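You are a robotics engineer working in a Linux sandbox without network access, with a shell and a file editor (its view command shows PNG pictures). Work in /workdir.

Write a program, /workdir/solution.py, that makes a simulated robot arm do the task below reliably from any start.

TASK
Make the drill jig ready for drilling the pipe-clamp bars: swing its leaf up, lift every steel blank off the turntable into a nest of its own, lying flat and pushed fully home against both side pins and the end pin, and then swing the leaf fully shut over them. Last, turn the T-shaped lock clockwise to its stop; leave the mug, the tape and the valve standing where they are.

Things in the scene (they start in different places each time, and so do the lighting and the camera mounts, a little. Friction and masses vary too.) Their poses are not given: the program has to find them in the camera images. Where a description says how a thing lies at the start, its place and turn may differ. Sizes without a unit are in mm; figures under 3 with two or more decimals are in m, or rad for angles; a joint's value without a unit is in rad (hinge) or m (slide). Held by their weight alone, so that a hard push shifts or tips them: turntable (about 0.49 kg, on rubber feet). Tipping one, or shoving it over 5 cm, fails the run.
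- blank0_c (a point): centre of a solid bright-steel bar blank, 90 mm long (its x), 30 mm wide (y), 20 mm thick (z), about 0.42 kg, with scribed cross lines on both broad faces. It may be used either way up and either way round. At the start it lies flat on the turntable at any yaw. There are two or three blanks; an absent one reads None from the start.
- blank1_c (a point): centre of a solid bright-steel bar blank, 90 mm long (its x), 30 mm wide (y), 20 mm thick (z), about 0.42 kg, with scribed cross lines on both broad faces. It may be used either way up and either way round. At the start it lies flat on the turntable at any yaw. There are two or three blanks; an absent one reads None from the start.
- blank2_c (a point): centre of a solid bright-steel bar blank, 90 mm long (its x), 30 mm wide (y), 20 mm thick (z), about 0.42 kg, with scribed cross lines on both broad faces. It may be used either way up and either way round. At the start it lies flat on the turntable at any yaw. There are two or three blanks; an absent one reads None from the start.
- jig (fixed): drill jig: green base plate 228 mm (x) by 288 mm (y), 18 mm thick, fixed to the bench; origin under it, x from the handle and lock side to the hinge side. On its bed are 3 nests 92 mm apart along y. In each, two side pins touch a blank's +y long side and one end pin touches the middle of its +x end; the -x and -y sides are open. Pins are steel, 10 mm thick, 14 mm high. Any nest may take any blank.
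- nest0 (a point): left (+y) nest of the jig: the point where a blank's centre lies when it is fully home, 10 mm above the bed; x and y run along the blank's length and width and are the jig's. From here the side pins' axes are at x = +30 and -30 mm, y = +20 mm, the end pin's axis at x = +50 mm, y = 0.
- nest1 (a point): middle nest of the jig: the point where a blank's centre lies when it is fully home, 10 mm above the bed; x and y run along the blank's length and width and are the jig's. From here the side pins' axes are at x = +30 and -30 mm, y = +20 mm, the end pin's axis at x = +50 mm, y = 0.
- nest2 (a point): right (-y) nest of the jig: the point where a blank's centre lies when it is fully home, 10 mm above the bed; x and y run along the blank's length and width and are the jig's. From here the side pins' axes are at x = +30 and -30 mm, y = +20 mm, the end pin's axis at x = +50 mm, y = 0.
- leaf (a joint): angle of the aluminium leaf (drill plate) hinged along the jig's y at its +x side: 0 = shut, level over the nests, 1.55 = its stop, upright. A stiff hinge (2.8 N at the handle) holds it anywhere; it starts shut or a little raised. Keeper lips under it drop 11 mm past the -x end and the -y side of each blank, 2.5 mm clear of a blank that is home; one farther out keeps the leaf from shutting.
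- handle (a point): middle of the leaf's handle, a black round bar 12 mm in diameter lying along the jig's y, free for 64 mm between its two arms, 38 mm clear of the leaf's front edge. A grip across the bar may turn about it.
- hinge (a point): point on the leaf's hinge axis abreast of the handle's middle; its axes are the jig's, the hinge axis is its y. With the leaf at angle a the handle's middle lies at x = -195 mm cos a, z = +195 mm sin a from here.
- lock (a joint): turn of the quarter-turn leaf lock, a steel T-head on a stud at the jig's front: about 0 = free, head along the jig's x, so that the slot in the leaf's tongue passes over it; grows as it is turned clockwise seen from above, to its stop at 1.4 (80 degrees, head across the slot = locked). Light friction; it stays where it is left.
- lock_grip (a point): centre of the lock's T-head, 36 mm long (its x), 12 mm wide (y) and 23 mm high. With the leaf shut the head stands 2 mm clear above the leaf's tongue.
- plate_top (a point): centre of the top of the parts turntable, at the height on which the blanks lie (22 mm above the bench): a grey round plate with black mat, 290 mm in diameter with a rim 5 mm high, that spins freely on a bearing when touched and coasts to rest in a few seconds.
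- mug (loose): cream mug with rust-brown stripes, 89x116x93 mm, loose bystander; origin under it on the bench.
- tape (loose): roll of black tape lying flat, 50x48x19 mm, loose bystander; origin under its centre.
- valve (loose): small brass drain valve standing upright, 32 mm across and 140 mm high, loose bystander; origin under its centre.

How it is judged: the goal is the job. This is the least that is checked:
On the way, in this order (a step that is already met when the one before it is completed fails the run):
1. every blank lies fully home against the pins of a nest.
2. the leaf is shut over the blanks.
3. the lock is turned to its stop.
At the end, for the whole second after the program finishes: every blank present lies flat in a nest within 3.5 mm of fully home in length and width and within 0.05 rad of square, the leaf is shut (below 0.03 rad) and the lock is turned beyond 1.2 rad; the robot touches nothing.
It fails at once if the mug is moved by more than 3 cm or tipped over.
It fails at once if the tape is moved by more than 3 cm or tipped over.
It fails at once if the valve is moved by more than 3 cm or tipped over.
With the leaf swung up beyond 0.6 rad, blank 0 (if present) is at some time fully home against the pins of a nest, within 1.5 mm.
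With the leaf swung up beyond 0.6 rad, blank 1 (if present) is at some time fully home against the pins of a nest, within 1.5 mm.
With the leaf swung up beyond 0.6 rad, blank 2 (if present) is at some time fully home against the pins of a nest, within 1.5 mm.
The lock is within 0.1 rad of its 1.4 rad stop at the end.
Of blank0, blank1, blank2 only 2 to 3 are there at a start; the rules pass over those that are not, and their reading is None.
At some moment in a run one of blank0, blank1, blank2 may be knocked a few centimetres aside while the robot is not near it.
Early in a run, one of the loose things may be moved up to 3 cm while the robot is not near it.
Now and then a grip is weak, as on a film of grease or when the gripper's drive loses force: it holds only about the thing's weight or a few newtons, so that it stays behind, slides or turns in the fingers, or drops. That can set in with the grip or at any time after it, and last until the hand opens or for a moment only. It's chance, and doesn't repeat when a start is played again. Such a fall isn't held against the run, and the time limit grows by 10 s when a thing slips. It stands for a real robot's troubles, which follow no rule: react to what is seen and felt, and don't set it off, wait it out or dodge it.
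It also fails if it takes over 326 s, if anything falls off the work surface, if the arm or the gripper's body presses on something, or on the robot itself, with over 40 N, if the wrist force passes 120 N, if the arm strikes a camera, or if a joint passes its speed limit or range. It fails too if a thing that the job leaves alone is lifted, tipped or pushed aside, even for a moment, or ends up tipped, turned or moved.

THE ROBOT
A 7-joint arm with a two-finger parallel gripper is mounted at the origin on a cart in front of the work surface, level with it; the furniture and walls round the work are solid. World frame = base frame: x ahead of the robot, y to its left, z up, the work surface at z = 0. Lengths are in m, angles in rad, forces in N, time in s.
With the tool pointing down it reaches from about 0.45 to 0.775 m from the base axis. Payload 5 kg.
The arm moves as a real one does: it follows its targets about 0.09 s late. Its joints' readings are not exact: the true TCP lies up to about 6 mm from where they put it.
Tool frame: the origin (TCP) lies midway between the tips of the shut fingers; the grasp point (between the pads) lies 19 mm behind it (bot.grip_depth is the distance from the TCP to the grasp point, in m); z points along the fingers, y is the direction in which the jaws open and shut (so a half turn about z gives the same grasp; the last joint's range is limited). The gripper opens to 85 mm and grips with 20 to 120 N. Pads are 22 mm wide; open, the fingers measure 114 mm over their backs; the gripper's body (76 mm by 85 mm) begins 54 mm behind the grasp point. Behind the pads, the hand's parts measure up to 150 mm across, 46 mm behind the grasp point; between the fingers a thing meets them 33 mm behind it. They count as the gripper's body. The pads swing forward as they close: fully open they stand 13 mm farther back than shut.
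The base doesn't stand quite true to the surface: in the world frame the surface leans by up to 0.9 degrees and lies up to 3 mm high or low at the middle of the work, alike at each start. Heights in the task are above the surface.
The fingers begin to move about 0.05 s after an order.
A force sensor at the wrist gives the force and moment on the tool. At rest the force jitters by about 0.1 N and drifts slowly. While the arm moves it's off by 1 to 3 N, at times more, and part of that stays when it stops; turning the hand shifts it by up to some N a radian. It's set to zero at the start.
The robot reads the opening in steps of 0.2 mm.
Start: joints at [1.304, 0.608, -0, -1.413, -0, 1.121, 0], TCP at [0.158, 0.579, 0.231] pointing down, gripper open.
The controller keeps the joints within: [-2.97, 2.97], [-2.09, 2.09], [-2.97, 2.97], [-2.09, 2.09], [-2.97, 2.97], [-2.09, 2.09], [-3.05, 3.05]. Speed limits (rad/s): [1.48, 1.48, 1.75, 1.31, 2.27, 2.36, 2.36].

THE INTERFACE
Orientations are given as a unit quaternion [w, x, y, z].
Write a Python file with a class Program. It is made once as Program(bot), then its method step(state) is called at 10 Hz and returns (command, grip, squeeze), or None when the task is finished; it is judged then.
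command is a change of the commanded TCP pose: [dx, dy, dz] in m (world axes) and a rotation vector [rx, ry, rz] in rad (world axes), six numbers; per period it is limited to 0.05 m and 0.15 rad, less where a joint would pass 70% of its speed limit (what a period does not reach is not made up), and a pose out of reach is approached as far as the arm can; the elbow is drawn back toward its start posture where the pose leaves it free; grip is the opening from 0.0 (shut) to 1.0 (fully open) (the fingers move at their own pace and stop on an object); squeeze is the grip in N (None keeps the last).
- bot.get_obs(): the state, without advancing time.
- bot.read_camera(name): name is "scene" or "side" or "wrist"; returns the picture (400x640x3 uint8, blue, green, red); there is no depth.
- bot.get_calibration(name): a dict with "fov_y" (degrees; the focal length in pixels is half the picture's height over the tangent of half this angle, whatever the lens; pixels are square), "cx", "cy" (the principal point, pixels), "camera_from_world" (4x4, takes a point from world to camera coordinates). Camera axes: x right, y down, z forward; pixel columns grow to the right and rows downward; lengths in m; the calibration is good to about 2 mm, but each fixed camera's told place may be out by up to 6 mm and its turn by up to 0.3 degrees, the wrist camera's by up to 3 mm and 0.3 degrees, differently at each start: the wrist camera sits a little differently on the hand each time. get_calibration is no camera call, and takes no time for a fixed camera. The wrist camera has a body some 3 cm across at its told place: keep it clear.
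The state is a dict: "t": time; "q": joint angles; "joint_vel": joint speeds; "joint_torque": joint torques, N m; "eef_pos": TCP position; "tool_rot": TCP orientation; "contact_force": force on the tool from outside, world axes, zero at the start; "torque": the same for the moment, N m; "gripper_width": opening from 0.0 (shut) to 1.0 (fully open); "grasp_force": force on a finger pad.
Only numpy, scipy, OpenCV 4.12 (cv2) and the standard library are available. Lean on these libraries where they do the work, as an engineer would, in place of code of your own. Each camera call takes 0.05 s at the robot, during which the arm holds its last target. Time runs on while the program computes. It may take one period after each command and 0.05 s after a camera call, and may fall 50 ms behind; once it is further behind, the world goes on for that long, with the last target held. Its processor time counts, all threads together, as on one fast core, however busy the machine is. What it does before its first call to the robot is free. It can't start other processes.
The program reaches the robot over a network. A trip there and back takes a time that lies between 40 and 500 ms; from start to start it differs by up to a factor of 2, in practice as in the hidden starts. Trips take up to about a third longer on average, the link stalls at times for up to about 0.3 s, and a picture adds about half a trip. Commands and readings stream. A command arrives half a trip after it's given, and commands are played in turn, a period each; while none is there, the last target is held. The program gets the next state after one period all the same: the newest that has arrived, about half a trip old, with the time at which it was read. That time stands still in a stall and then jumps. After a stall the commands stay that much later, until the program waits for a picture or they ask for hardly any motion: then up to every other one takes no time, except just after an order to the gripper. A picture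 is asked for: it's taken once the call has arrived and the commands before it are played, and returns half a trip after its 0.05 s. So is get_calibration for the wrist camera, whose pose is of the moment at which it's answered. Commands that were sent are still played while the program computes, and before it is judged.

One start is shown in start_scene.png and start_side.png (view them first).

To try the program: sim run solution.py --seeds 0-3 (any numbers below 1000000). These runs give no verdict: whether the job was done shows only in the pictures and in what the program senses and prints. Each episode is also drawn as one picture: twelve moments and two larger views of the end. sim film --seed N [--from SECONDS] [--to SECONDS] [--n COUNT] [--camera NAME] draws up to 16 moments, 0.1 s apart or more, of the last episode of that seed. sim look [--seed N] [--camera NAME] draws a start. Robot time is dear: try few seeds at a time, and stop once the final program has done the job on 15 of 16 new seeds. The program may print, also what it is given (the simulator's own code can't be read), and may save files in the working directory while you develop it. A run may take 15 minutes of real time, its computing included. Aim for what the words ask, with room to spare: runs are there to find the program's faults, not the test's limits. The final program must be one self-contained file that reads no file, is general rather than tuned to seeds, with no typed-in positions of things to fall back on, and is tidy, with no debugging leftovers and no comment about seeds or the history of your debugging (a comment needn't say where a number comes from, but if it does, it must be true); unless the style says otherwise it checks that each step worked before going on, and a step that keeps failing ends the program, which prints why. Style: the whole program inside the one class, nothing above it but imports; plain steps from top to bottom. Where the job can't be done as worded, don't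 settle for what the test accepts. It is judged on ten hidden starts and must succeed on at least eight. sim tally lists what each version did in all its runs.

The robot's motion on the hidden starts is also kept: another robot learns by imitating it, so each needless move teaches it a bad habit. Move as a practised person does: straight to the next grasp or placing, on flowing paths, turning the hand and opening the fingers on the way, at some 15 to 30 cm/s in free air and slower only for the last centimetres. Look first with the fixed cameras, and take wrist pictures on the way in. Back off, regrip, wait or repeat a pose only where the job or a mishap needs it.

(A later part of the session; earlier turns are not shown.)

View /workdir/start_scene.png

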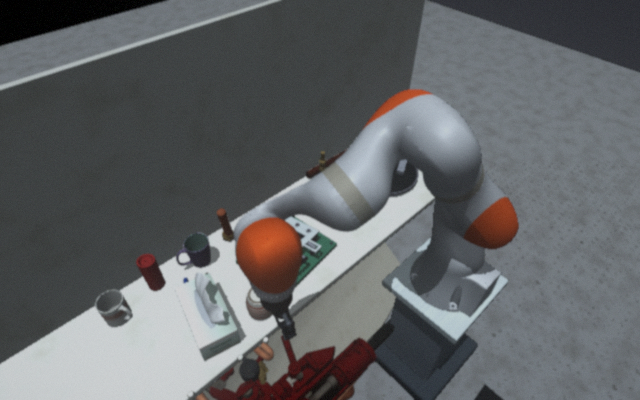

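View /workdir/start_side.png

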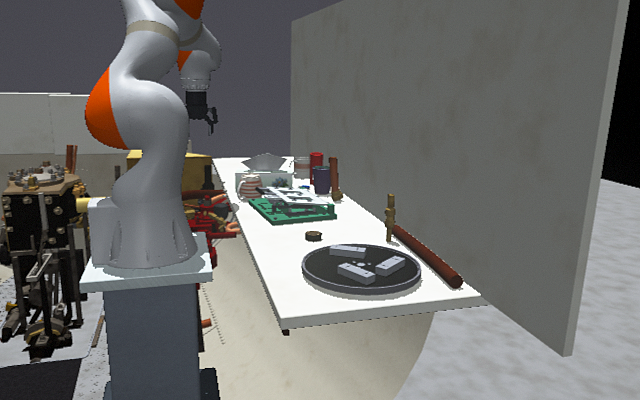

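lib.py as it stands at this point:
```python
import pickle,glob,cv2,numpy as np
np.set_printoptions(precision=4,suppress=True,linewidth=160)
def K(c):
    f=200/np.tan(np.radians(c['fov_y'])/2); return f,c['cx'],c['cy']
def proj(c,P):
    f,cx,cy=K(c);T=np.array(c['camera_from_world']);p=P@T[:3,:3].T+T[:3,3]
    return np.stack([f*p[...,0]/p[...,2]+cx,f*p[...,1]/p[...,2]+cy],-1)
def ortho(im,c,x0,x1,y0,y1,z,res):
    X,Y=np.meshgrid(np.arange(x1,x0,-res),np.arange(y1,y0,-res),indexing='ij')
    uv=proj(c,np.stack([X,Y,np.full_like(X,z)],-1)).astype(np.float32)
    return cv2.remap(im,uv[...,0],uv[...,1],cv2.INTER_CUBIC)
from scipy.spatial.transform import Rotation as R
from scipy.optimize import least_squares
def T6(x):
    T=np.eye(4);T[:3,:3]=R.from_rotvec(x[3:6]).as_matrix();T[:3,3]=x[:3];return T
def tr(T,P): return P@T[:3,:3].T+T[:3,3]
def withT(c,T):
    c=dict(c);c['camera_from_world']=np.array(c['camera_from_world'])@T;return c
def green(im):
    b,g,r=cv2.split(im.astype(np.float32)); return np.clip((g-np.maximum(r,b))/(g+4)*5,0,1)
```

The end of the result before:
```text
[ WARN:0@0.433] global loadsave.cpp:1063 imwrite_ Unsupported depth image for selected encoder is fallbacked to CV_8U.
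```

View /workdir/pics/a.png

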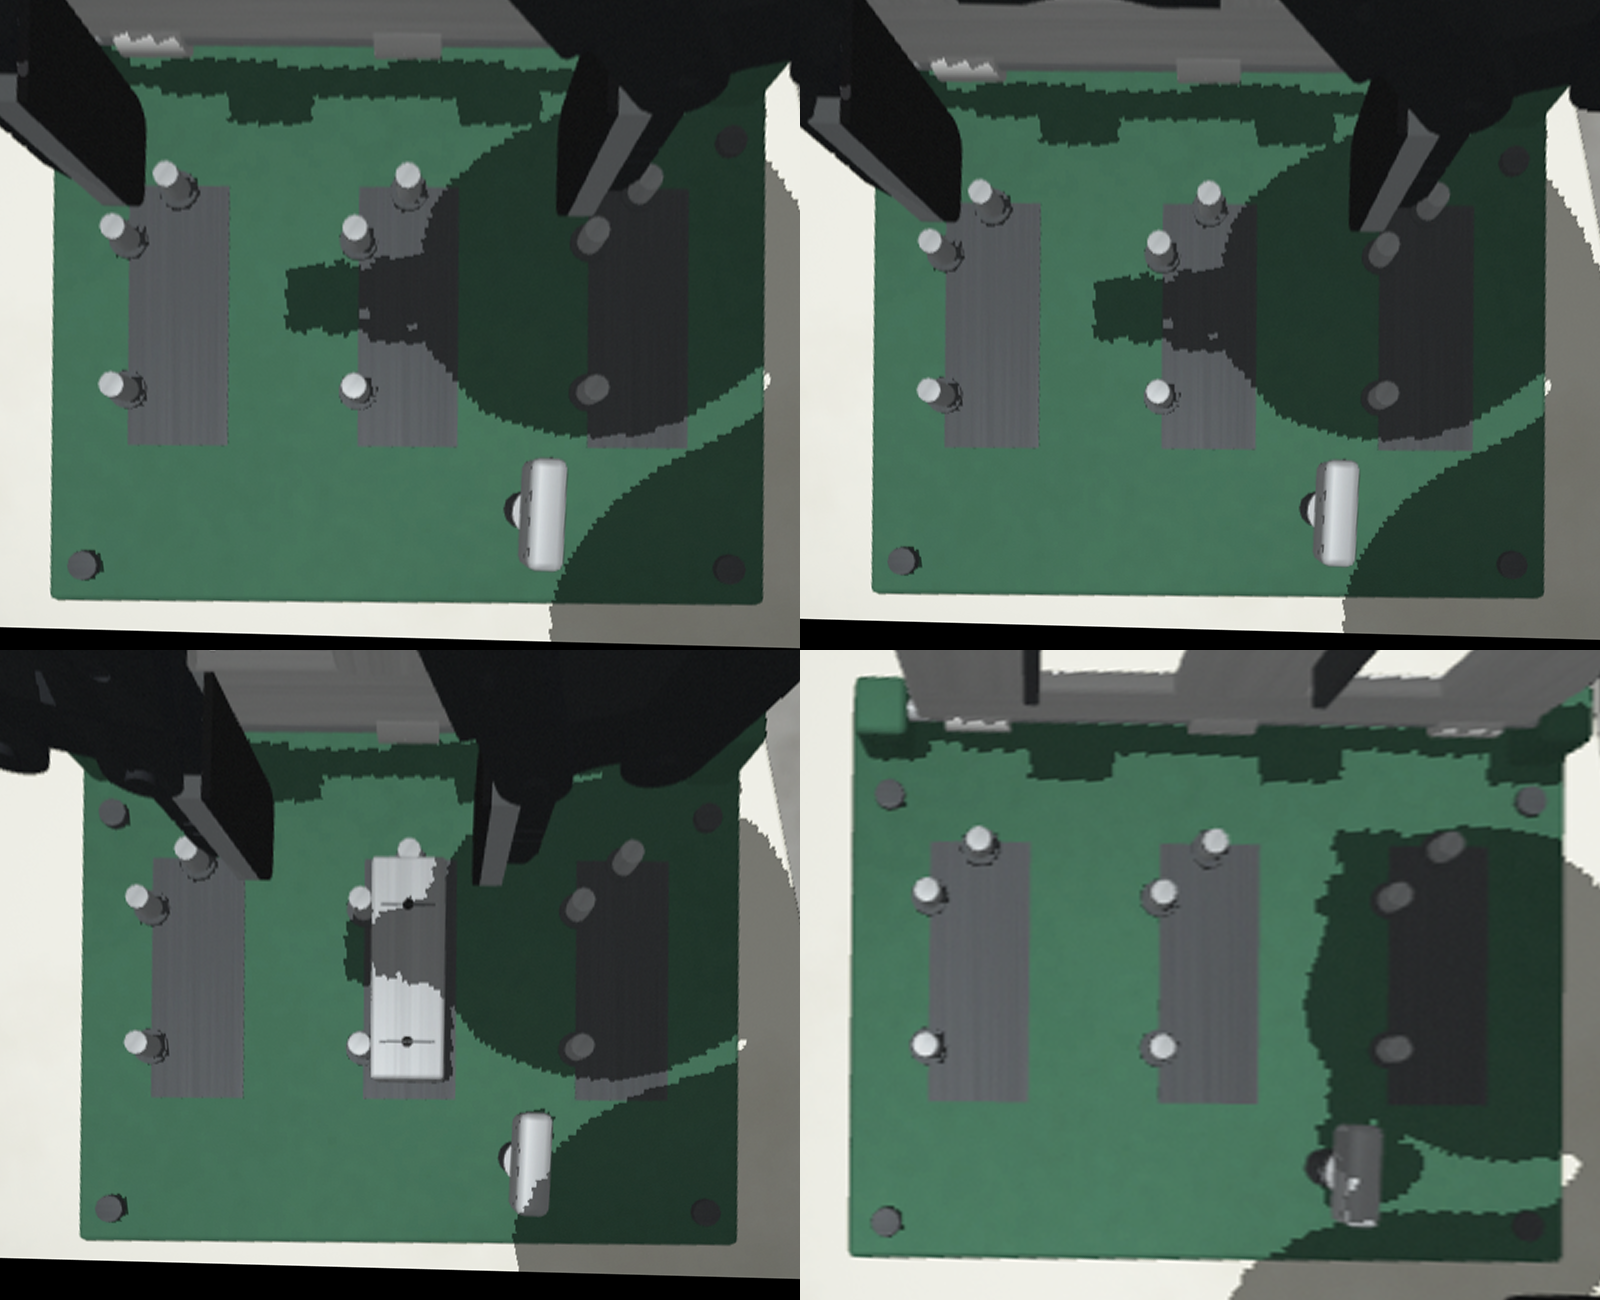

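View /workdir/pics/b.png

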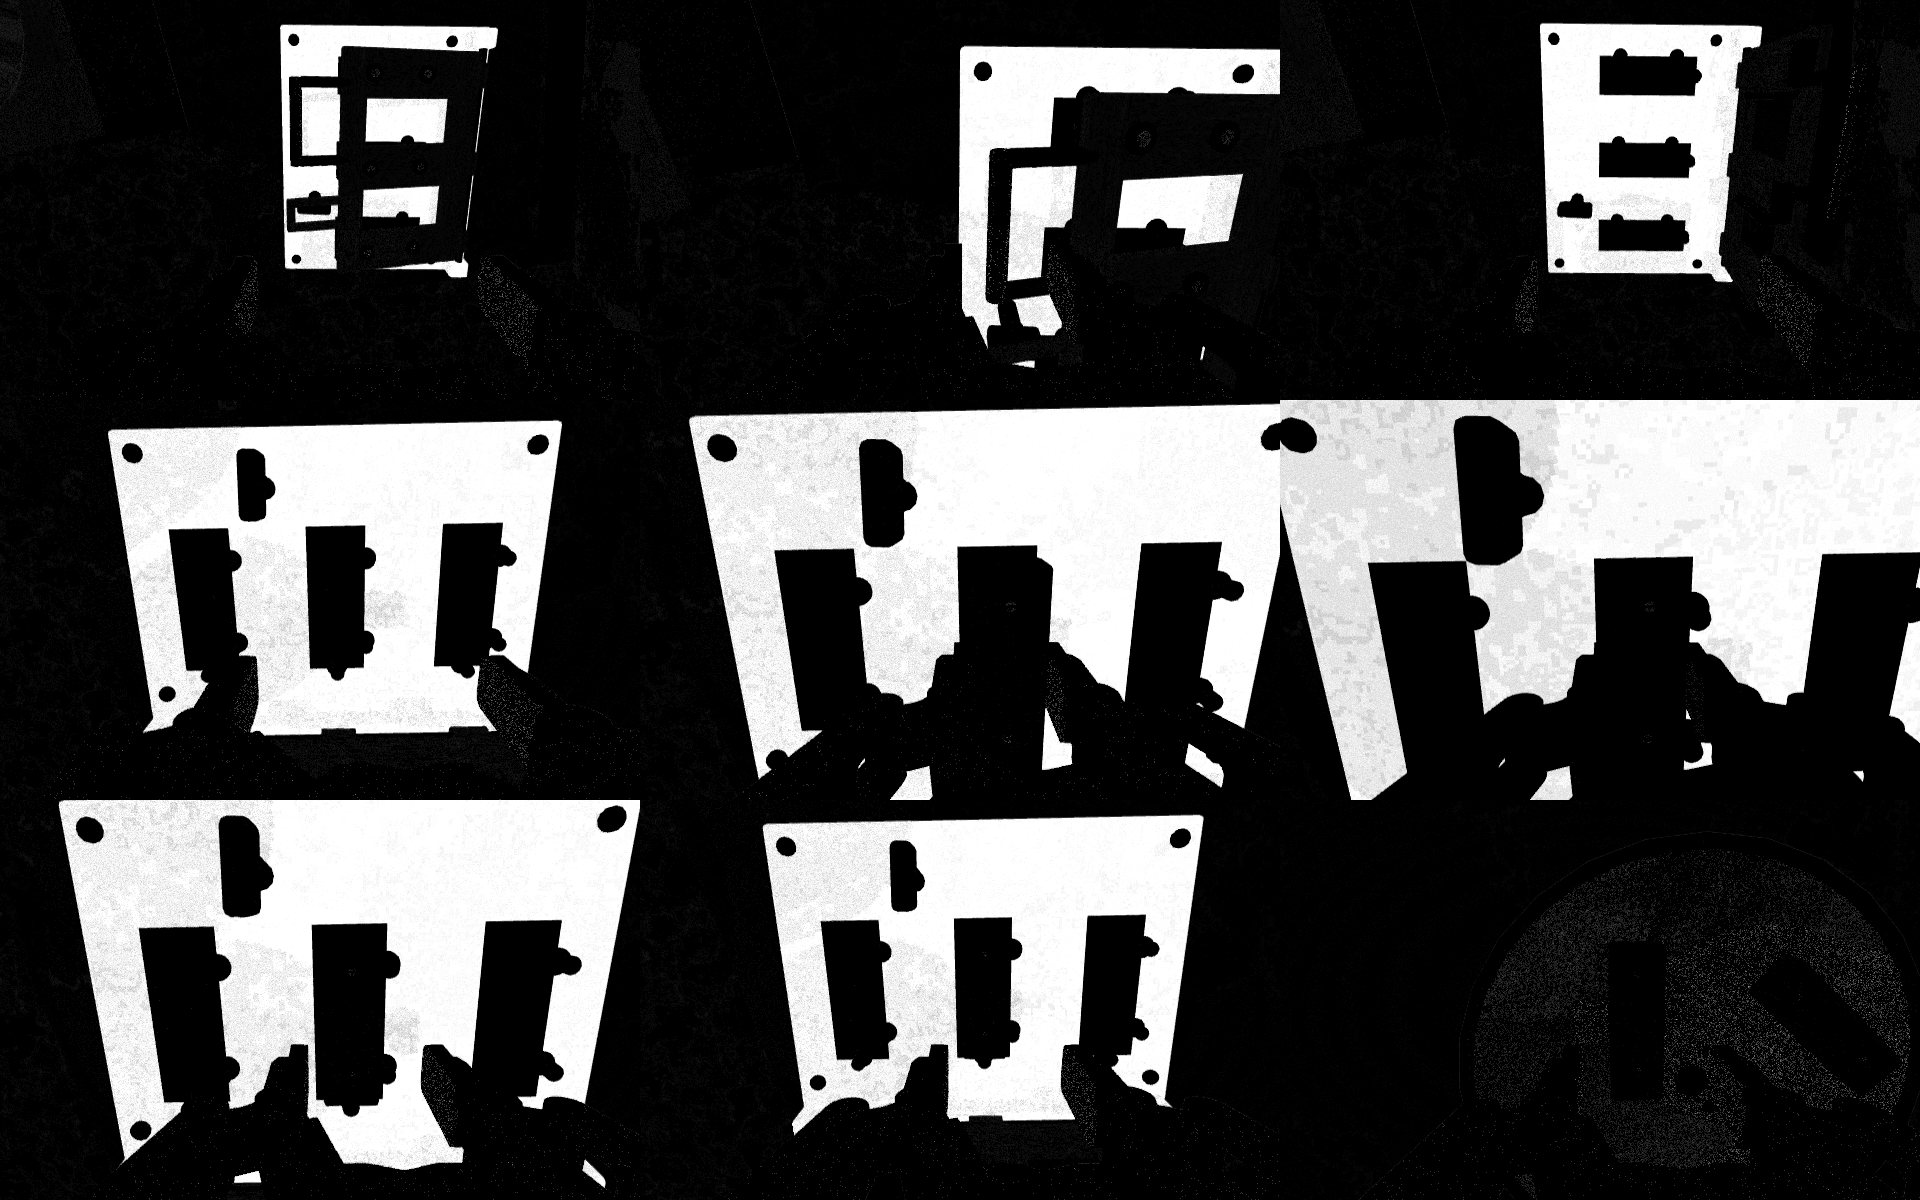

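```bash
cd /workdir; cat > ba.py <<'E'
from lib import *
def rect(cx,cy,hx,hy,z,sign,step=.008):
    P=[];N=[]
    for n,h,l in (((1,0),hx,hy),((-1,0),hx,hy),((0,1),hy,hx),((0,-1),hy,hx)):
        n=np.array(n);t=np.array([-n[1],n[0]])
        for s in np.arange(-l+.005,l-.004,step): P.append([*(np.array([cx,cy])+n*h+t*s),z]);N.append([*(n*sign),0])
    return np.array(P),np.array(N,float)
def model(m,pads):
    L=[rect(0,0,.114,.144,.018,1)]+([rect(0,y,.052,.02,.018,-1) for y in (-.092,0,.092)] if pads else [])
    P=np.vstack([l[0] for l in L]);N=np.vstack([l[1] for l in L]);n=len(L[0][0])
    P[:n]+=N[:n]*m[0];P[:n,2]+=m[1];P[n:]-=N[n:]*np.array([m[2],m[3],0]);P[n:,0]+=m[4]
    return P,N
def pj(c,P,k):
    f,cx,cy=K(c);p=tr(np.array(c['camera_from_world']),P);x=p[:,:2]/p[:,2:];x=x*(1+k*(x**2).sum(1,keepdims=True));return x*f+[cx,cy]
def match(G,c,T,P,N,reach,k=0):
    uv=pj(c,tr(T,P),k);t=pj(c,tr(T,P+np.cross(N,[0,0,1e-3])),k)-uv;n=np.c_[-t[:,1],t[:,0]];n/=np.linalg.norm(n,axis=1,keepdims=True)
    n*=np.sign(((pj(c,tr(T,P+N*1e-3),k)-uv)*n).sum(1))[:,None]
    s=np.arange(-reach,reach+1.);S=(uv[:,None]+s[None,:,None]*n[:,None]).astype(np.float32)
    pr=cv2.remap(G,S[...,0],S[...,1],cv2.INTER_LINEAR,borderValue=np.nan)-.5
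    cross=(pr[:,:-1]>0)&(pr[:,1:]<=0);d=s[:-1]+pr[:,:-1]/(pr[:,:-1]-pr[:,1:]+1e-9);d=np.where(cross,d,99);d=d[np.arange(len(d)),np.abs(d).argmin(1)]
    ok=d<90;return ok,(uv+n*d[:,None])[ok],n[ok]
def fit(im,c,x,pads,m=np.zeros(6)):
    G=green(im);P,N=model(m,pads);x0=x.copy()
    for reach in (25,12,6,3):
        ok,q,n=match(G,c,T6(x),P,N,reach,m[5])
        x=least_squares(lambda x:np.r_[((pj(c,tr(T6(x),P[ok]),m[5])-q)*n).sum(1),(x-x0)[2:5]/[.005,.01,.01]*.3],x,loss='soft_l1' if reach>10 else 'cauchy',f_scale=reach/8,x_scale=.01).x
    return x,ok,q,n
if __name__=='__main__':
    pics,log=pickle.load(open('d/p2.pkl','rb'))
    idx=[4,6,7,8,9,10,11,12,18,19,24,25]
    m=np.zeros(6);X=[np.array([.482,-.247,0,0,0,-.195])]*len(idx)
    for it in range(2):
        F=[fit(pics[i][1],pics[i][2],x,1,m) for i,x in zip(idx,X)]
        def res(v):
            P,N=model(v[:6],1)
            return np.concatenate([((pj(pics[i][2],tr(T6(v[6+6*j:12+6*j]),P[F[j][1]]),v[5])-F[j][2])*F[j][3]).sum(1) for j,i in enumerate(idx)])
        r=least_squares(res,np.r_[m,np.concatenate([f[0] for f in F])],loss='cauchy',f_scale=.4,x_scale=.01)
        m=r.x[:6];X=r.x[6:].reshape(-1,6);print(m*1000,np.median(np.abs(r.fun)));print(X*1000)
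E
python3 ba.py
```

```text
[-0.5708 -1.7352  0.0644  0.0674  1.048   0.553 ] 0.09334530525941515
[[ 478.3707 -246.4778    1.5003    9.1117    3.4694 -199.603 ]
 [ 477.8843 -246.6426    1.5655    9.3269    3.1605 -199.7437]
 [ 474.8578 -246.1083   -4.3343   29.2854  202.3986 -198.0513]
 [ 478.8027 -246.6247   -1.9169   13.2662  118.4131 -198.9078]
 [ 480.7176 -246.9424    0.4041   -3.0337    3.1288 -197.4849]
 [ 480.5752 -247.0105    0.6149   -0.8681    5.8174 -198.0045]
 [ 480.6223 -246.8907    1.5227   -0.4064    3.3168 -198.2531]
 [ 481.0234 -246.4587    1.5279    1.4916    2.6898 -198.2915]
 [ 480.8287 -246.5172    0.802     0.5945    3.8462 -198.4397]
 [ 481.2336 -246.2948    0.9421    0.4921    3.7359 -198.529 ]
 [ 481.063  -246.4213    1.0225    1.0813    2.5805 -198.289 ]
 [ 480.6342 -246.7058    0.707     0.2853    3.1876 -198.1771]]
[-0.5786 -1.6821  0.1003  0.0625  1.061   0.8357] 0.11386573188262218
[[ 478.4024 -246.4794    1.5435    9.1524    2.8405 -199.682 ]
 [ 477.8831 -246.6528    1.5251    9.1857    2.7455 -199.6483]
 [ 474.8314 -246.1709   -5.8195   25.9335  191.8266 -197.9353]
 [ 478.7742 -246.6882   -2.4382   12.4095  113.2531 -198.4084]
 [ 480.738  -246.9547    0.359    -2.9283    4.1926 -197.5253]
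 [ 480.5981 -247.0044    0.5983   -1.0246    3.579  -197.822 ]
 [ 480.6381 -246.9115    1.5304    0.5042    2.4797 -198.2491]
 [ 481.0294 -246.4642    1.4688    1.8549    2.8224 -198.5954]
 [ 480.8356 -246.534     0.7875    0.6346    3.703  -198.4719]
 [ 481.2469 -246.3291    0.9884    1.2417    3.4243 -198.6274]
 [ 481.0825 -246.4065    0.9653    0.8981    3.1486 -198.2973]
 [ 480.658  -246.7016    0.7091    0.0479    2.7891 -198.224 ]]
```

```bash
cd /workdir; cat > ba2.py <<'E'
from ba import *
import ba
def dots(im,r):
    L=np.log(im[...,1].astype(np.float32)+8)
    disc=lambda r:cv2.getStructuringElement(cv2.MORPH_ELLIPSE,(2*int(round(r))+1,)*2)
    B=cv2.morphologyEx(L,cv2.MORPH_BLACKHAT,disc(r*1.5+1))
    M=cv2.morphologyEx((B>.4).astype(np.uint8),cv2.MORPH_OPEN,disc(max(1,r*.5)))
    n,lab,st,ce=cv2.connectedComponentsWithStats(M)
    a=st[:,4]/(np.pi*r*r)
    return ce[(a>.35)&(a<2.2)&(st[:,2]<3.3*r+2)&(st[:,3]<3.3*r+2)]
m=np.array([-.0006,-.0017,0,0,.00106,0])
old=ba.model
def model2(m,pads):
    P,N=old(m,pads);k=P[:,0]<.1;P,N=P[k],N[k];k=~((P[:,0]>.075));return P[k],N[k]
ba.model=model2
def ray(c,uv,z):
    f,cx,cy=K(c);T=np.linalg.inv(c['camera_from_world']);d=np.c_[(uv-[cx,cy])/f,np.ones(len(uv))]@T[:3,:3].T
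    return T[:3,3]+d*((z-T[2,3])/d[:,2])[:,None]
def tri(obs):
    A=np.zeros((3,3));b=np.zeros(3)
    for c,uv in obs:
        f,cx,cy=K(c);T=np.linalg.inv(c['camera_from_world']);d=T[:3,:3]@[(uv[0]-cx)/f,(uv[1]-cy)/f,1];d/=np.linalg.norm(d)
        M=np.eye(3)-np.outer(d,d);A+=M;b+=M@T[:3,3]
    P=np.linalg.solve(A,b);return P,[round(float(np.linalg.norm(proj(c,P)-uv)),1) for c,uv in obs]
if __name__=='__main__':
    pics,log=pickle.load(open('d/p2.pkl','rb'))
    C={}
    for i in (0,1,2,4,6,7,8,9,10,11,12,18,19,20,21,22,23,24,25):
        x=fit(pics[i][1],pics[i][2],np.array([.480,-.247,0.001,0,0,-.198]),i>3,m)[0];C[i]=withT(pics[i][2],T6(x));print(i,x*1000)
        if i>=22:
            d=ray(C[i],dots(pics[i][1],365*.0022/(np.linalg.inv(C[i]['camera_from_world'])[2,3]-.03)),.038);print(d[(abs(d[:,1])<.01)]*1000)
    ims=[ortho(pics[i][1],C[i],-.125,.125,-.15,.15,z,0.0005) for i,z in ((10,.032),(4,.047),(25,.047),(10,.076),(9,.076),(11,.076))]
    for im in ims:
        for k in range(0,600,40): cv2.line(im,(k+20,0),(k+20,500),(0,0,255)); cv2.line(im,(0,k+10),(600,k+10),(0,0,255))
    cv2.imwrite('pics/a.png',np.vstack([np.hstack(ims[:3]),np.hstack(ims[3:])]))
    for f,x0,a in (('d/p1_-304.pkl',[.48,-.247,0,0,0,-.198],.25),('d/p1_205.pkl',None,.42)):
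        pp,_=pickle.load(open(f,'rb'))
        if x0 is None:
            q=ray(pp[3][2],np.array([[216.,246],[432,213]]),.018);e=q[0]-q[1];ps=np.arctan2(e[1],e[0])-np.pi/2
            x0=[*(q.mean(0)[:2]+.114*np.array([np.cos(ps),np.sin(ps)])),0,0,0,ps]
        V=[]
        for i in (3,4,5,7,8,9,10,11):
            x=fit(pp[i][1],pp[i][2],np.array(x0),0,m)[0];print(i,x*1000);c=withT(pp[i][2],T6(x))
            V.append((c,dots(pp[i][1],365*.0042/(np.linalg.inv(c['camera_from_world'])[2,3]-.075))))
        for y in (.092,0,-.092):
            for u in (.068,.124):
                P=np.array([.096-u*np.cos(a)+.007*np.sin(a),y,.047+u*np.sin(a)+.007*np.cos(a)]);obs=[]
                for c,D in V:
                    e=np.linalg.norm(D-proj(c,P),axis=1)
                    if len(e) and e.min()<14: obs.append((c,D[e.argmin()]))
                P,e=tri(obs);print(P*1000,e)
    from scipy.spatial.transform import Rotation as R
    Ti=np.linalg.inv(T6(np.array([.4785,-.2465,0.0015,0.004,0.003,-.1995])))
    S=np.array([np.r_[tr(Ti,s['eef_pos']+s['contact_force']/60000)] for s,p,r,tag in log if tag=='swing'])[:33]
    r=least_squares(lambda c:np.hypot(S[:,0]-c[0],S[:,2]-c[1])-.195,[.096,.03]);print(r.x,r.fun*1000,S[:,1]*1000)
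E
python3 ba2.py
```

View /workdir/pics/a.png

```text
0 [ 477.5201 -246.0182   -1.0446    3.051     9.2581 -198.9445]
1 [ 477.444  -246.8363    0.9995   -0.8435  134.5069 -182.1535]
2 [ 478.6376 -247.1517    0.9855    0.193     1.4145 -200.3869]
4 [ 478.3526 -246.4447    1.6083    8.6041    2.5849 -199.3265]
6 [ 477.8135 -246.6181    1.6417    8.4122    1.1745 -199.4899]
7 [ 477.63   -246.7082    0.2245   11.2514    6.5937 -199.5033]
8 [ 480.1548 -246.8139    0.7379    4.8117    2.6144 -199.7204]
9 [ 480.6793 -246.9685    0.4835   -2.1541    2.9717 -197.365 ]
10 [ 480.5544 -247.014     0.7242   -0.7276    2.9498 -197.8335]
11 [ 480.591  -246.896     1.6507   -0.0702    1.9722 -198.3325]
12 [ 480.9749 -246.4464    1.5714    1.9677    1.302  -198.7777]
18 [ 480.7833 -246.5782    0.9039    1.4695    3.2108 -198.5014]
19 [ 481.1889 -246.3659    1.1066    1.7282    2.9085 -198.6143]
20 [ 481.2942 -246.2243    1.1869    0.5755    3.4091 -198.3926]
21 [ 481.4142 -245.9648    1.1776    1.1079    3.1285 -198.3558]
22 [ 481.7538 -245.9867    1.2228    0.7724    2.1013 -197.8544]
[[-28.6915   0.3761  38.    ]
 [ 26.2622   0.0353  38.    ]]
23 [ 481.3593 -246.1415    1.2023    0.3979    3.4875 -198.2702]
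[[-28.9313  -0.1639  38.    ]
 [ 25.918   -0.121   38.    ]]
24 [ 480.9729 -246.4075    1.1027    1.2938    3.0359 -198.2431]
[[-28.9146  -0.1003  38.    ]
 [ 26.0267  -0.0268  38.    ]]
25 [ 480.6074 -246.7087    0.8374    0.1915    2.6907 -198.2365]
[[-28.8553  -0.031   38.    ]
 [ 26.4047  -0.0502  38.    ]]
3 [ 477.6747 -243.503     1.0732   11.2846    1.924  -199.6192]
4 [ 478.4736 -246.6687   -0.0008   -1.0934    3.6194 -197.8076]
5 [ 479.1003 -246.7148    0.0014    0.0808    7.0662 -199.3557]
7 [ 477.2407 -244.4982    0.2831   13.8977    1.6008 -199.9919]
8 [ 469.9083 -243.9793  -13.4347   12.2797   -1.5702 -199.5726]
9 [ 496.5422 -257.0074   65.3238 -317.2649   24.0222 -199.9747]
10 [ 469.5577 -242.2757  -38.4826   12.4941   -1.543  -200.6527]
11 [ 476.812  -243.4816   -0.4246    0.539     5.0775 -195.1664]
[34.9715 91.0041 68.1151] [0.7, 1.6, 1.2, 0.4]
[-18.4545  91.5274  80.5054] [0.3, 0.4, 0.7]
[34.9351 -0.5889 67.2808] [0.6, 0.6, 0.8, 0.8, 0.5]
[-18.3508  -0.6746  80.5469] [0.5, 0.6, 0.8, 0.9, 0.4]
[ 34.6469 -93.5018  65.9655] [1.1, 1.2, 4.8, 1.0, 0.7]
[-17.7323 -91.8452  80.6074] [0.9, 1.2, 1.8, 0.9, 6.0, 1.4]
3 [464.9113 237.7368   3.6537  15.1416   2.2489 173.733 ]
4 [471.4988 232.3197  -0.0032  -0.3538 122.8779 113.5415]
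5 [464.3747 230.8365  -0.0015   0.2453  -0.7038 175.6165]
7 [465.4766 237.5753   4.6392  13.1164   0.3827 172.7817]
8 [466.1348 237.8996   4.7913  10.8965   0.3937 173.8629]
9 [467.4748 234.0433 -11.9788   7.2903  -4.8057 174.6779]
10 [469.5847 236.8922   4.7052   7.5768  -6.4022 174.368 ]
11 [465.9188 236.9811   2.0015   2.2108  -6.2144 175.6046]
[39.8004 90.8118 84.4861] [0.9, 0.9, 9.2, 7.8, 2.4]
[-10.2237  91.3061 104.1253] [1.2, 1.4, 8.8, 8.3, 2.6]
[39.7014  0.4016 79.2784] [1.0, 1.3, 1.4, 3.6, 7.5, 4.9, 1.8]
[-10.7332   0.5044  99.7113] [0.8, 0.6, 1.1, 3.4, 7.0, 4.6, 1.8]
[ 38.6294 -91.9471  75.9678] [0.4, 8.8, 0.5, 0.2, 8.6, 1.1, 0.9]
[-10.9789 -91.4569  99.2902] [0.9, 0.3, 2.2, 1.4, 4.8, 3.0, 1.3]
[0.0973 0.0309] [ 0.7184  0.7213  0.7134  0.7359  0.7272  0.6546  0.5599  0.4287  0.242   0.0087 -0.3334 -0.6185 -1.0538 -1.5153 -1.4606 -1.2868 -1.1404 -0.869  -0.5728
 -0.2338  0.0759  0.4096  0.7367  0.5778  0.5114  0.5295  0.379   0.2348  0.2266  0.3128  0.35    0.3445  0.3433] [45.5109 45.5363 45.5419 45.5199 45.5636 45.5138 45.4992 45.4962 45.4757 45.5299 45.5055 45.4054 45.3976 45.428  45.4647 45.5004 45.5118 45.5239 45.5415
 45.5629 45.5746 45.5764 45.6022 45.701  45.7718 45.8565 45.9149 45.8646 45.8811 45.9088 45.921  45.9216 45.916 ]
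```

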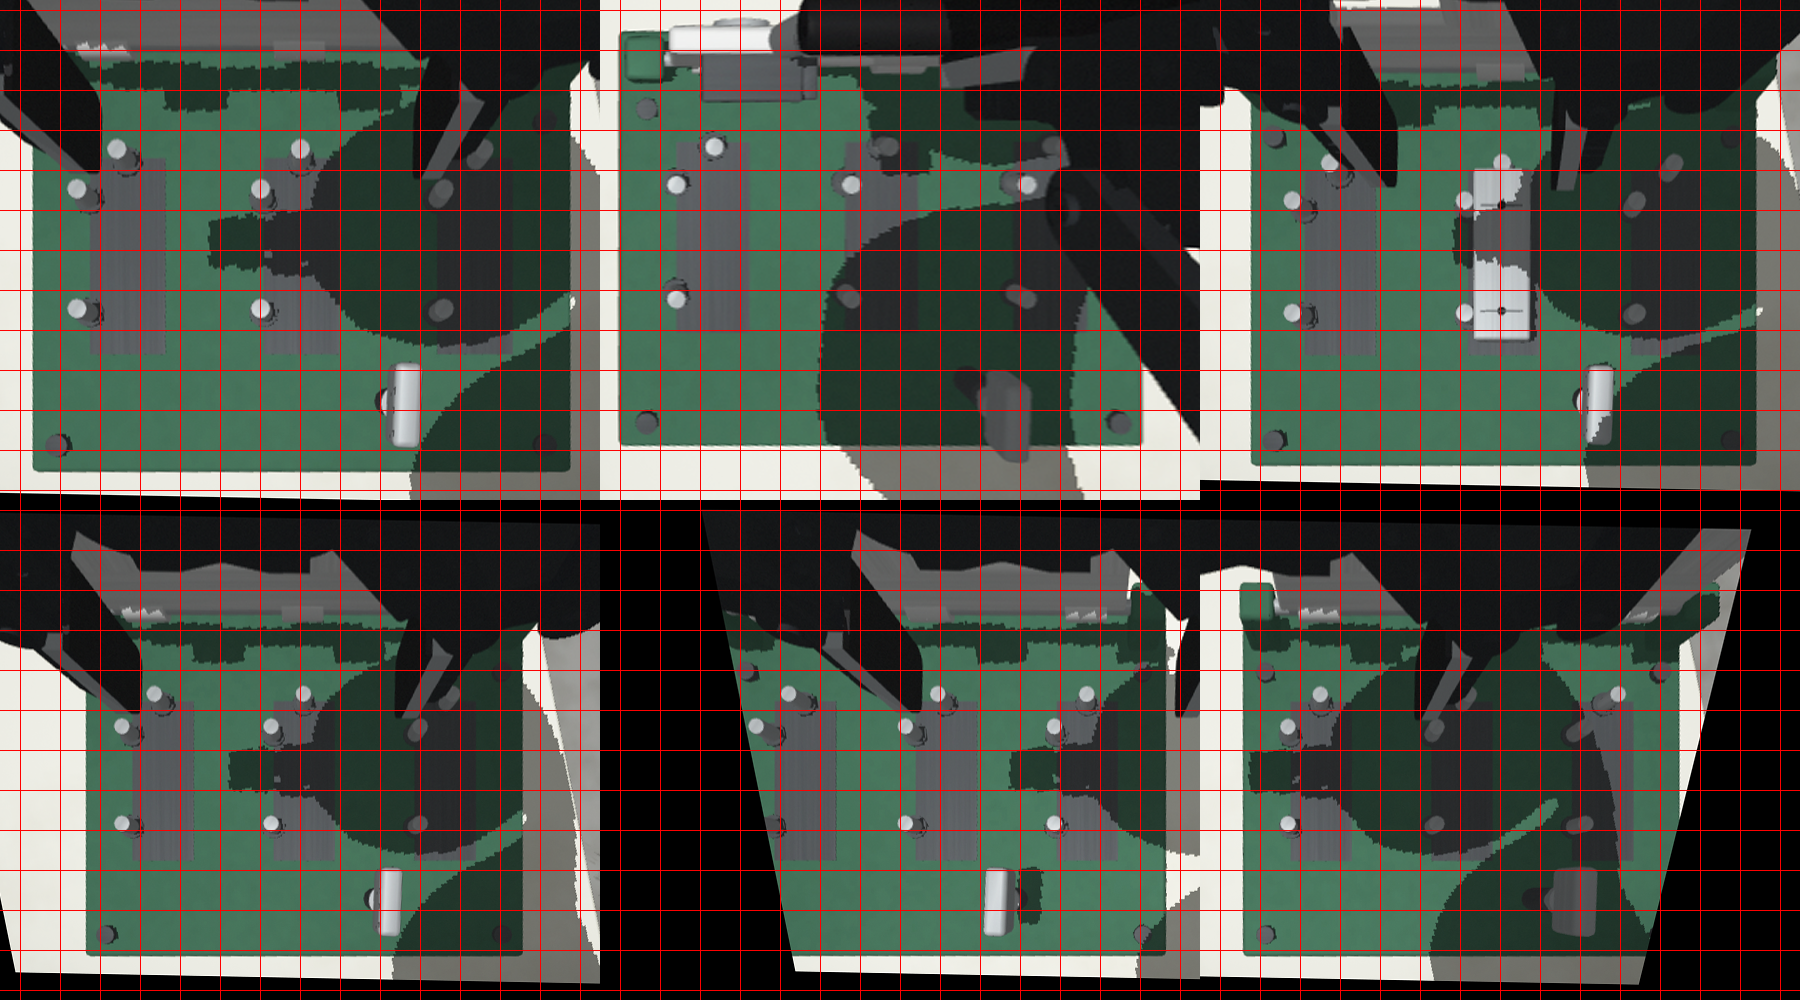

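```bash
cd /workdir; cat > v4.py <<'E'
from ba2 import *
pics,log=pickle.load(open('d/p2.pkl','rb'))
p1,_=pickle.load(open('d/p1_-304.pkl','rb'));p2,_=pickle.load(open('d/p1_205.pkl','rb'))
out=[]
for p in (pics[14],pics[13],p1[15],p2[15],pics[24]):
    c=p[2];z=np.linalg.inv(c['camera_from_world'])[2,3]
    D=ray(c,dots(p[1],365*.0022/(z-.04)),.042)
    for i in range(len(D)):
        for j in range(i):
            d=D[i]-D[j];L=np.linalg.norm(d)
            if abs(L-.055)<.003:
                T=T6(np.r_[(D[i]+D[j])/2,0,0,np.arctan2(d[1],d[0])]);o=ortho(p[1],withT(c,T),-.06,.06,-.025,.025,0,.0002)
                if o[300,125,1]<50: continue
                for k in (75,525): cv2.line(o,(0,k),(250,k),(0,0,255))
                for k in (50,200): cv2.line(o,(k,0),(k,600),(0,0,255))
                cv2.putText(o,'%.1f'%(L*1000),(5,20),0,.7,(0,255,255))
                out.append(o)
out+=[out[0]*0]*14
cv2.imwrite('pics/a.png',np.vstack([np.hstack(out[:7]),np.hstack(out[7:14])]))
E
python3 v4.py
```

View /workdir/pics/a.png

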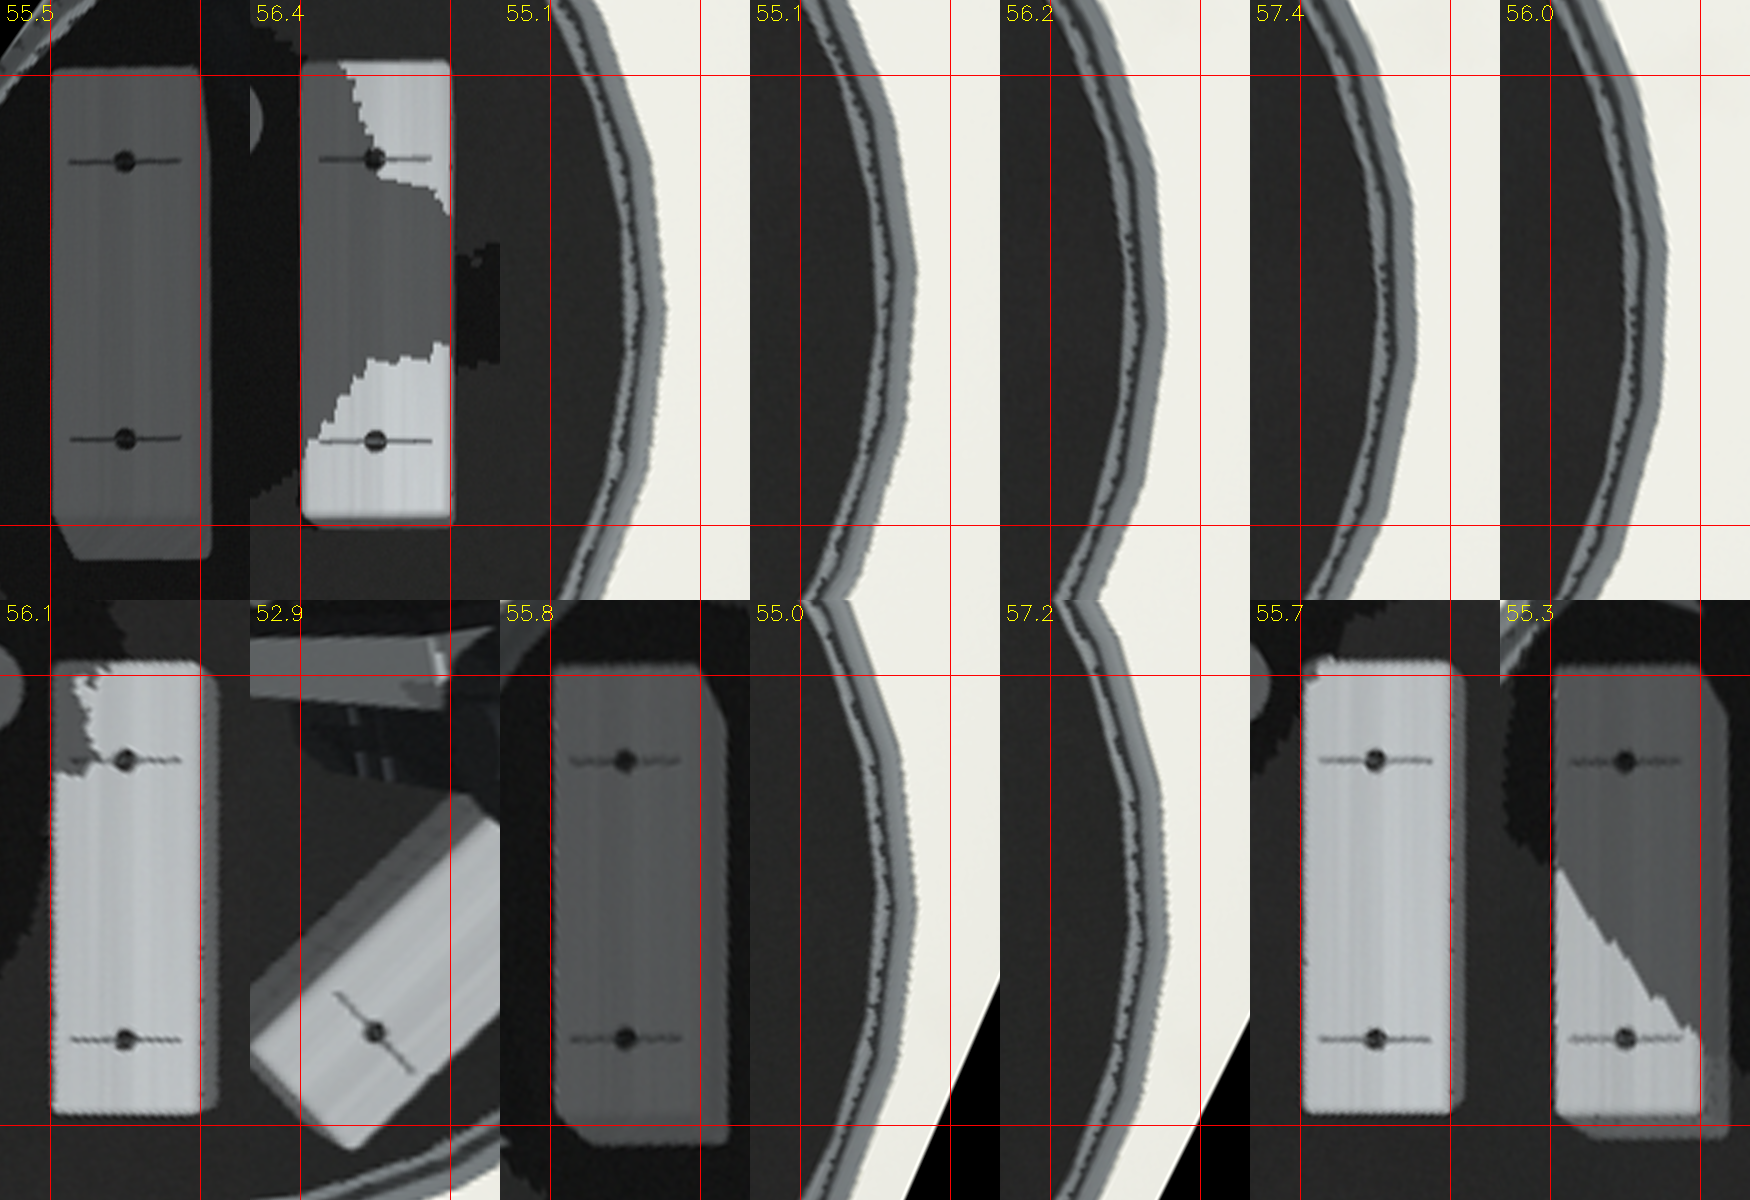

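```bash
cd /workdir; cat > ba3.py <<'E'
from ba2 import *
# frame: nest1 at x=0 -> plate frame shifted by 1 mm
def holes(im):
    M=(green(cv2.GaussianBlur(im,(0,0),.7))<.5).astype(np.uint8);n,lab,st,ce=cv2.connectedComponentsWithStats(M)
    return ce[(st[:,4]>30)&(st[:,4]<1500)&(st[:,4]>.68*st[:,2]*st[:,3])]
p2,_=pickle.load(open('d/p2.pkl','rb'));pa,_=pickle.load(open('d/p1_-304.pkl','rb'));pb,_=pickle.load(open('d/p1_205.pkl','rb'))
A=[.478,-.246,0.001,0.005,0.003,-.199];B=[.466,.237,0.004,0.005,0.001,.174]
V=[(p2[i],A,0) for i in (0,1,2)]+[(pa[i],A,0) for i in (3,4,5,7,8,9,10,11)]+[(pb[i],B,1) for i in (3,4,5,7,8,9,10,11)]
def leafpt(g,a,u,y,w): return np.array([g[0]-u*np.cos(a)+w*np.sin(a),y,g[1]+u*np.sin(a)+w*np.cos(a)])
g=np.array([.096,.046,.065,.007,-.1,.07,.128,.021,.24,.42]);X=[np.array(v[1]) for v in V]
P,N=model2(m,0)
def pts(g,k):
    return [leafpt(g,g[8+k],g[2]+d,y,g[3]) for d in (0,.055) for y in (-.092,0,.092)],[[x,y,g[7]] for x in g[4:6] for y in (-g[6],g[6])]
DD=[(dots(p[1],365*.0042/(np.linalg.inv(p[2]['camera_from_world'])[2,3]-.08)),holes(p[1])) for p,_,_ in V]
for reach in (14,8,4,3):
    O=[]
    for (p,_,k),x,D in zip(V,X,DD):
        c=withT(p[2],T6(x));e=match(green(p[1]),p[2],T6(x),P,N,reach);o=[]
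        for s,(Q,d) in enumerate(zip(pts(g,k),D)):
            for j,q in enumerate(Q):
                r=np.linalg.norm(d-proj(c,np.array(q)),axis=1)
                if len(r) and r.min()<reach:o.append((s,j,d[r.argmin()]))
        H=[];L=np.log(p[1][...,1].astype(np.float32)+8)
        for y in (.025,.035,.045,.055,.065):
            q=leafpt(g,g[8+k],.195,y,0);uv=proj(c,q);t=proj(c,q+[0,.001,0])-uv;n=np.array([-t[1],t[0]]);n/=np.linalg.norm(n)
            w=365*.006/tr(c['camera_from_world'],q)[2];s=np.arange(-w-10,w+10,.25);S=(uv+s[:,None]*n).astype(np.float32)[None]
            pr=(cv2.remap(p[1][...,1],S[...,0],S[...,1],1)[0]<45)&(cv2.remap(green(p[1]),S[...,0],S[...,1],1)[0]<.5)
            if abs(pr.sum()/4-2*w)<.25*w+1 and not pr[0] and not pr[-1]:H.append((y,uv+s[pr].mean()*n,n))
        O.append((e,o,H))
    def res(v):
        g=v[:10];r=[]
        for i,((p,_,k),(e,o,H)) in enumerate(zip(V,O)):
            c=withT(p[2],T6(v[10+6*i:16+6*i]));Q=pts(g,k)
            r.append(((proj(c,P[e[0]])-e[1])*e[2]).sum(1)*.5)
            r+=[proj(c,np.array(Q[s][j]))-d for s,j,d in o]
            r+=[[(proj(c,leafpt(g,g[8+k],.195,y,0))-q)@n*.5] for y,q,n in H]
            r.append((v[10+6*i:16+6*i]-V[i][1])/[.01,.01,.01,.03,.03,.03])
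        return np.concatenate(r)
    r=least_squares(res,np.r_[g,np.concatenate(X)],loss='soft_l1',f_scale=.5,x_scale=.01,max_nfev=15);g=r.x[:10];X=r.x[10:].reshape(-1,6)
    print(g*1000,np.median(abs(r.fun)),[(len(o[1]),len(o[2])) for o in O])
print(X*1000)
ims=[]
for i in (0,1,9,18):
    c=withT(V[i][0][2],T6(X[i]));a=g[8+V[i][2]];T=T6(np.r_[g[0],0,g[1],0,a,0])
    o=ortho(V[i][0][1],withT(c,T),-.22,.02,-.15,.15,0.0 if i!=0 else .004,.0004)
    for k in range(0,750,50): cv2.line(o,(k+25,0),(k+25,600),(0,0,255)); cv2.line(o,(0,k),(750,k),(0,0,255))
    ims.append(o)
cv2.imwrite('pics/a.png',np.vstack([np.hstack(ims[:2]),np.hstack(ims[2:])]))
E
python3 ba3.py
```

View /workdir/pics/a.png

```text
[ 95.9906  43.8594  64.8778   7.8772 -98.8124  70.6991 127.7807  21.1359 245.4661 392.5824] 0.06618124529778847 [(9, 5), (5, 5), (2, 5), (8, 5), (6, 4), (5, 2), (8, 5), (7, 5), (6, 5), (5, 1), (8, 5), (8, 5), (8, 4), (3, 5), (9, 2), (9, 0), (8, 5), (6, 4), (6, 5)]
[ 96.0087  43.6372  64.9429   7.9199 -98.7888  70.771  127.8015  20.9435 246.33   393.9522] 0.0689875073150841 [(9, 5), (5, 5), (2, 5), (8, 5), (6, 4), (5, 2), (8, 5), (7, 5), (6, 5), (5, 1), (8, 5), (8, 5), (8, 4), (3, 5), (9, 2), (9, 0), (8, 5), (6, 5), (6, 5)]
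[ 96.0484  43.7248  64.9307   7.8037 -98.7956  70.7695 127.8016  20.9192 246.077  393.3791] 0.06795823259361275 [(9, 5), (5, 5), (2, 5), (8, 5), (6, 4), (4, 2), (8, 5), (7, 5), (6, 5), (5, 1), (8, 5), (8, 5), (8, 5), (3, 5), (9, 2), (9, 0), (8, 5), (6, 5), (6, 5)]
[ 96.0382  43.6983  64.9289   7.8301 -98.7929  70.7667 127.8009  20.9258 246.2526 393.4079] 0.06716460353893955 [(9, 5), (5, 5), (2, 5), (8, 5), (6, 4), (4, 2), (8, 5), (7, 5), (6, 5), (5, 1), (8, 5), (8, 5), (8, 5), (3, 5), (9, 2), (9, 0), (8, 5), (6, 5), (6, 5)]
[[ 477.62   -246.214    -0.2568   11.7887    8.319  -199.733 ]
 [ 478.6609 -246.9671   -0.2734   11.7416    7.0579 -197.4725]
 [ 479.0583 -247.032    -0.1932   11.2903    7.3366 -197.2151]
 [ 477.5163 -243.5253    0.9481   13.1593   -0.991  -199.4469]
 [ 478.4352 -247.0623   -0.2101    7.3609    9.6066 -199.4558]
 [ 479.044  -246.9988    0.3629   10.1072    8.7762 -199.6623]
 [ 477.1163 -244.5095    0.1903   14.4439    0.0338 -199.9121]
 [ 478.0437 -245.0872    1.7926    7.5637    1.7733 -198.3398]
 [ 479.7738 -242.7898    1.0592    6.9267   -0.3933 -199.9994]
 [ 479.5408 -243.3281    0.9811    7.0912   -2.5183 -199.7037]
 [ 476.7805 -243.7091   -1.0778   10.1526    5.4769 -195.203 ]
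 [ 464.774   237.8249    3.7076   11.9105   -0.4618  173.7472]
 [ 464.497   232.893     3.8176    8.6972   -0.1842  173.4121]
 [ 464.6663  232.8056    3.7425    8.4649    2.2616  173.9899]
 [ 465.2574  237.5679    4.3194   12.604    -0.5009  172.6273]
 [ 465.8157  237.9273    4.3081   11.8367   -0.7919  172.8367]
 [ 469.2605  236.7185    3.718    11.3776   -0.687   173.2158]
 [ 469.5428  236.6599    4.1217   12.164    -0.7653  173.0438]
 [ 466.0705  236.7126    2.4141   12.6194   -0.936   173.7541]]
```

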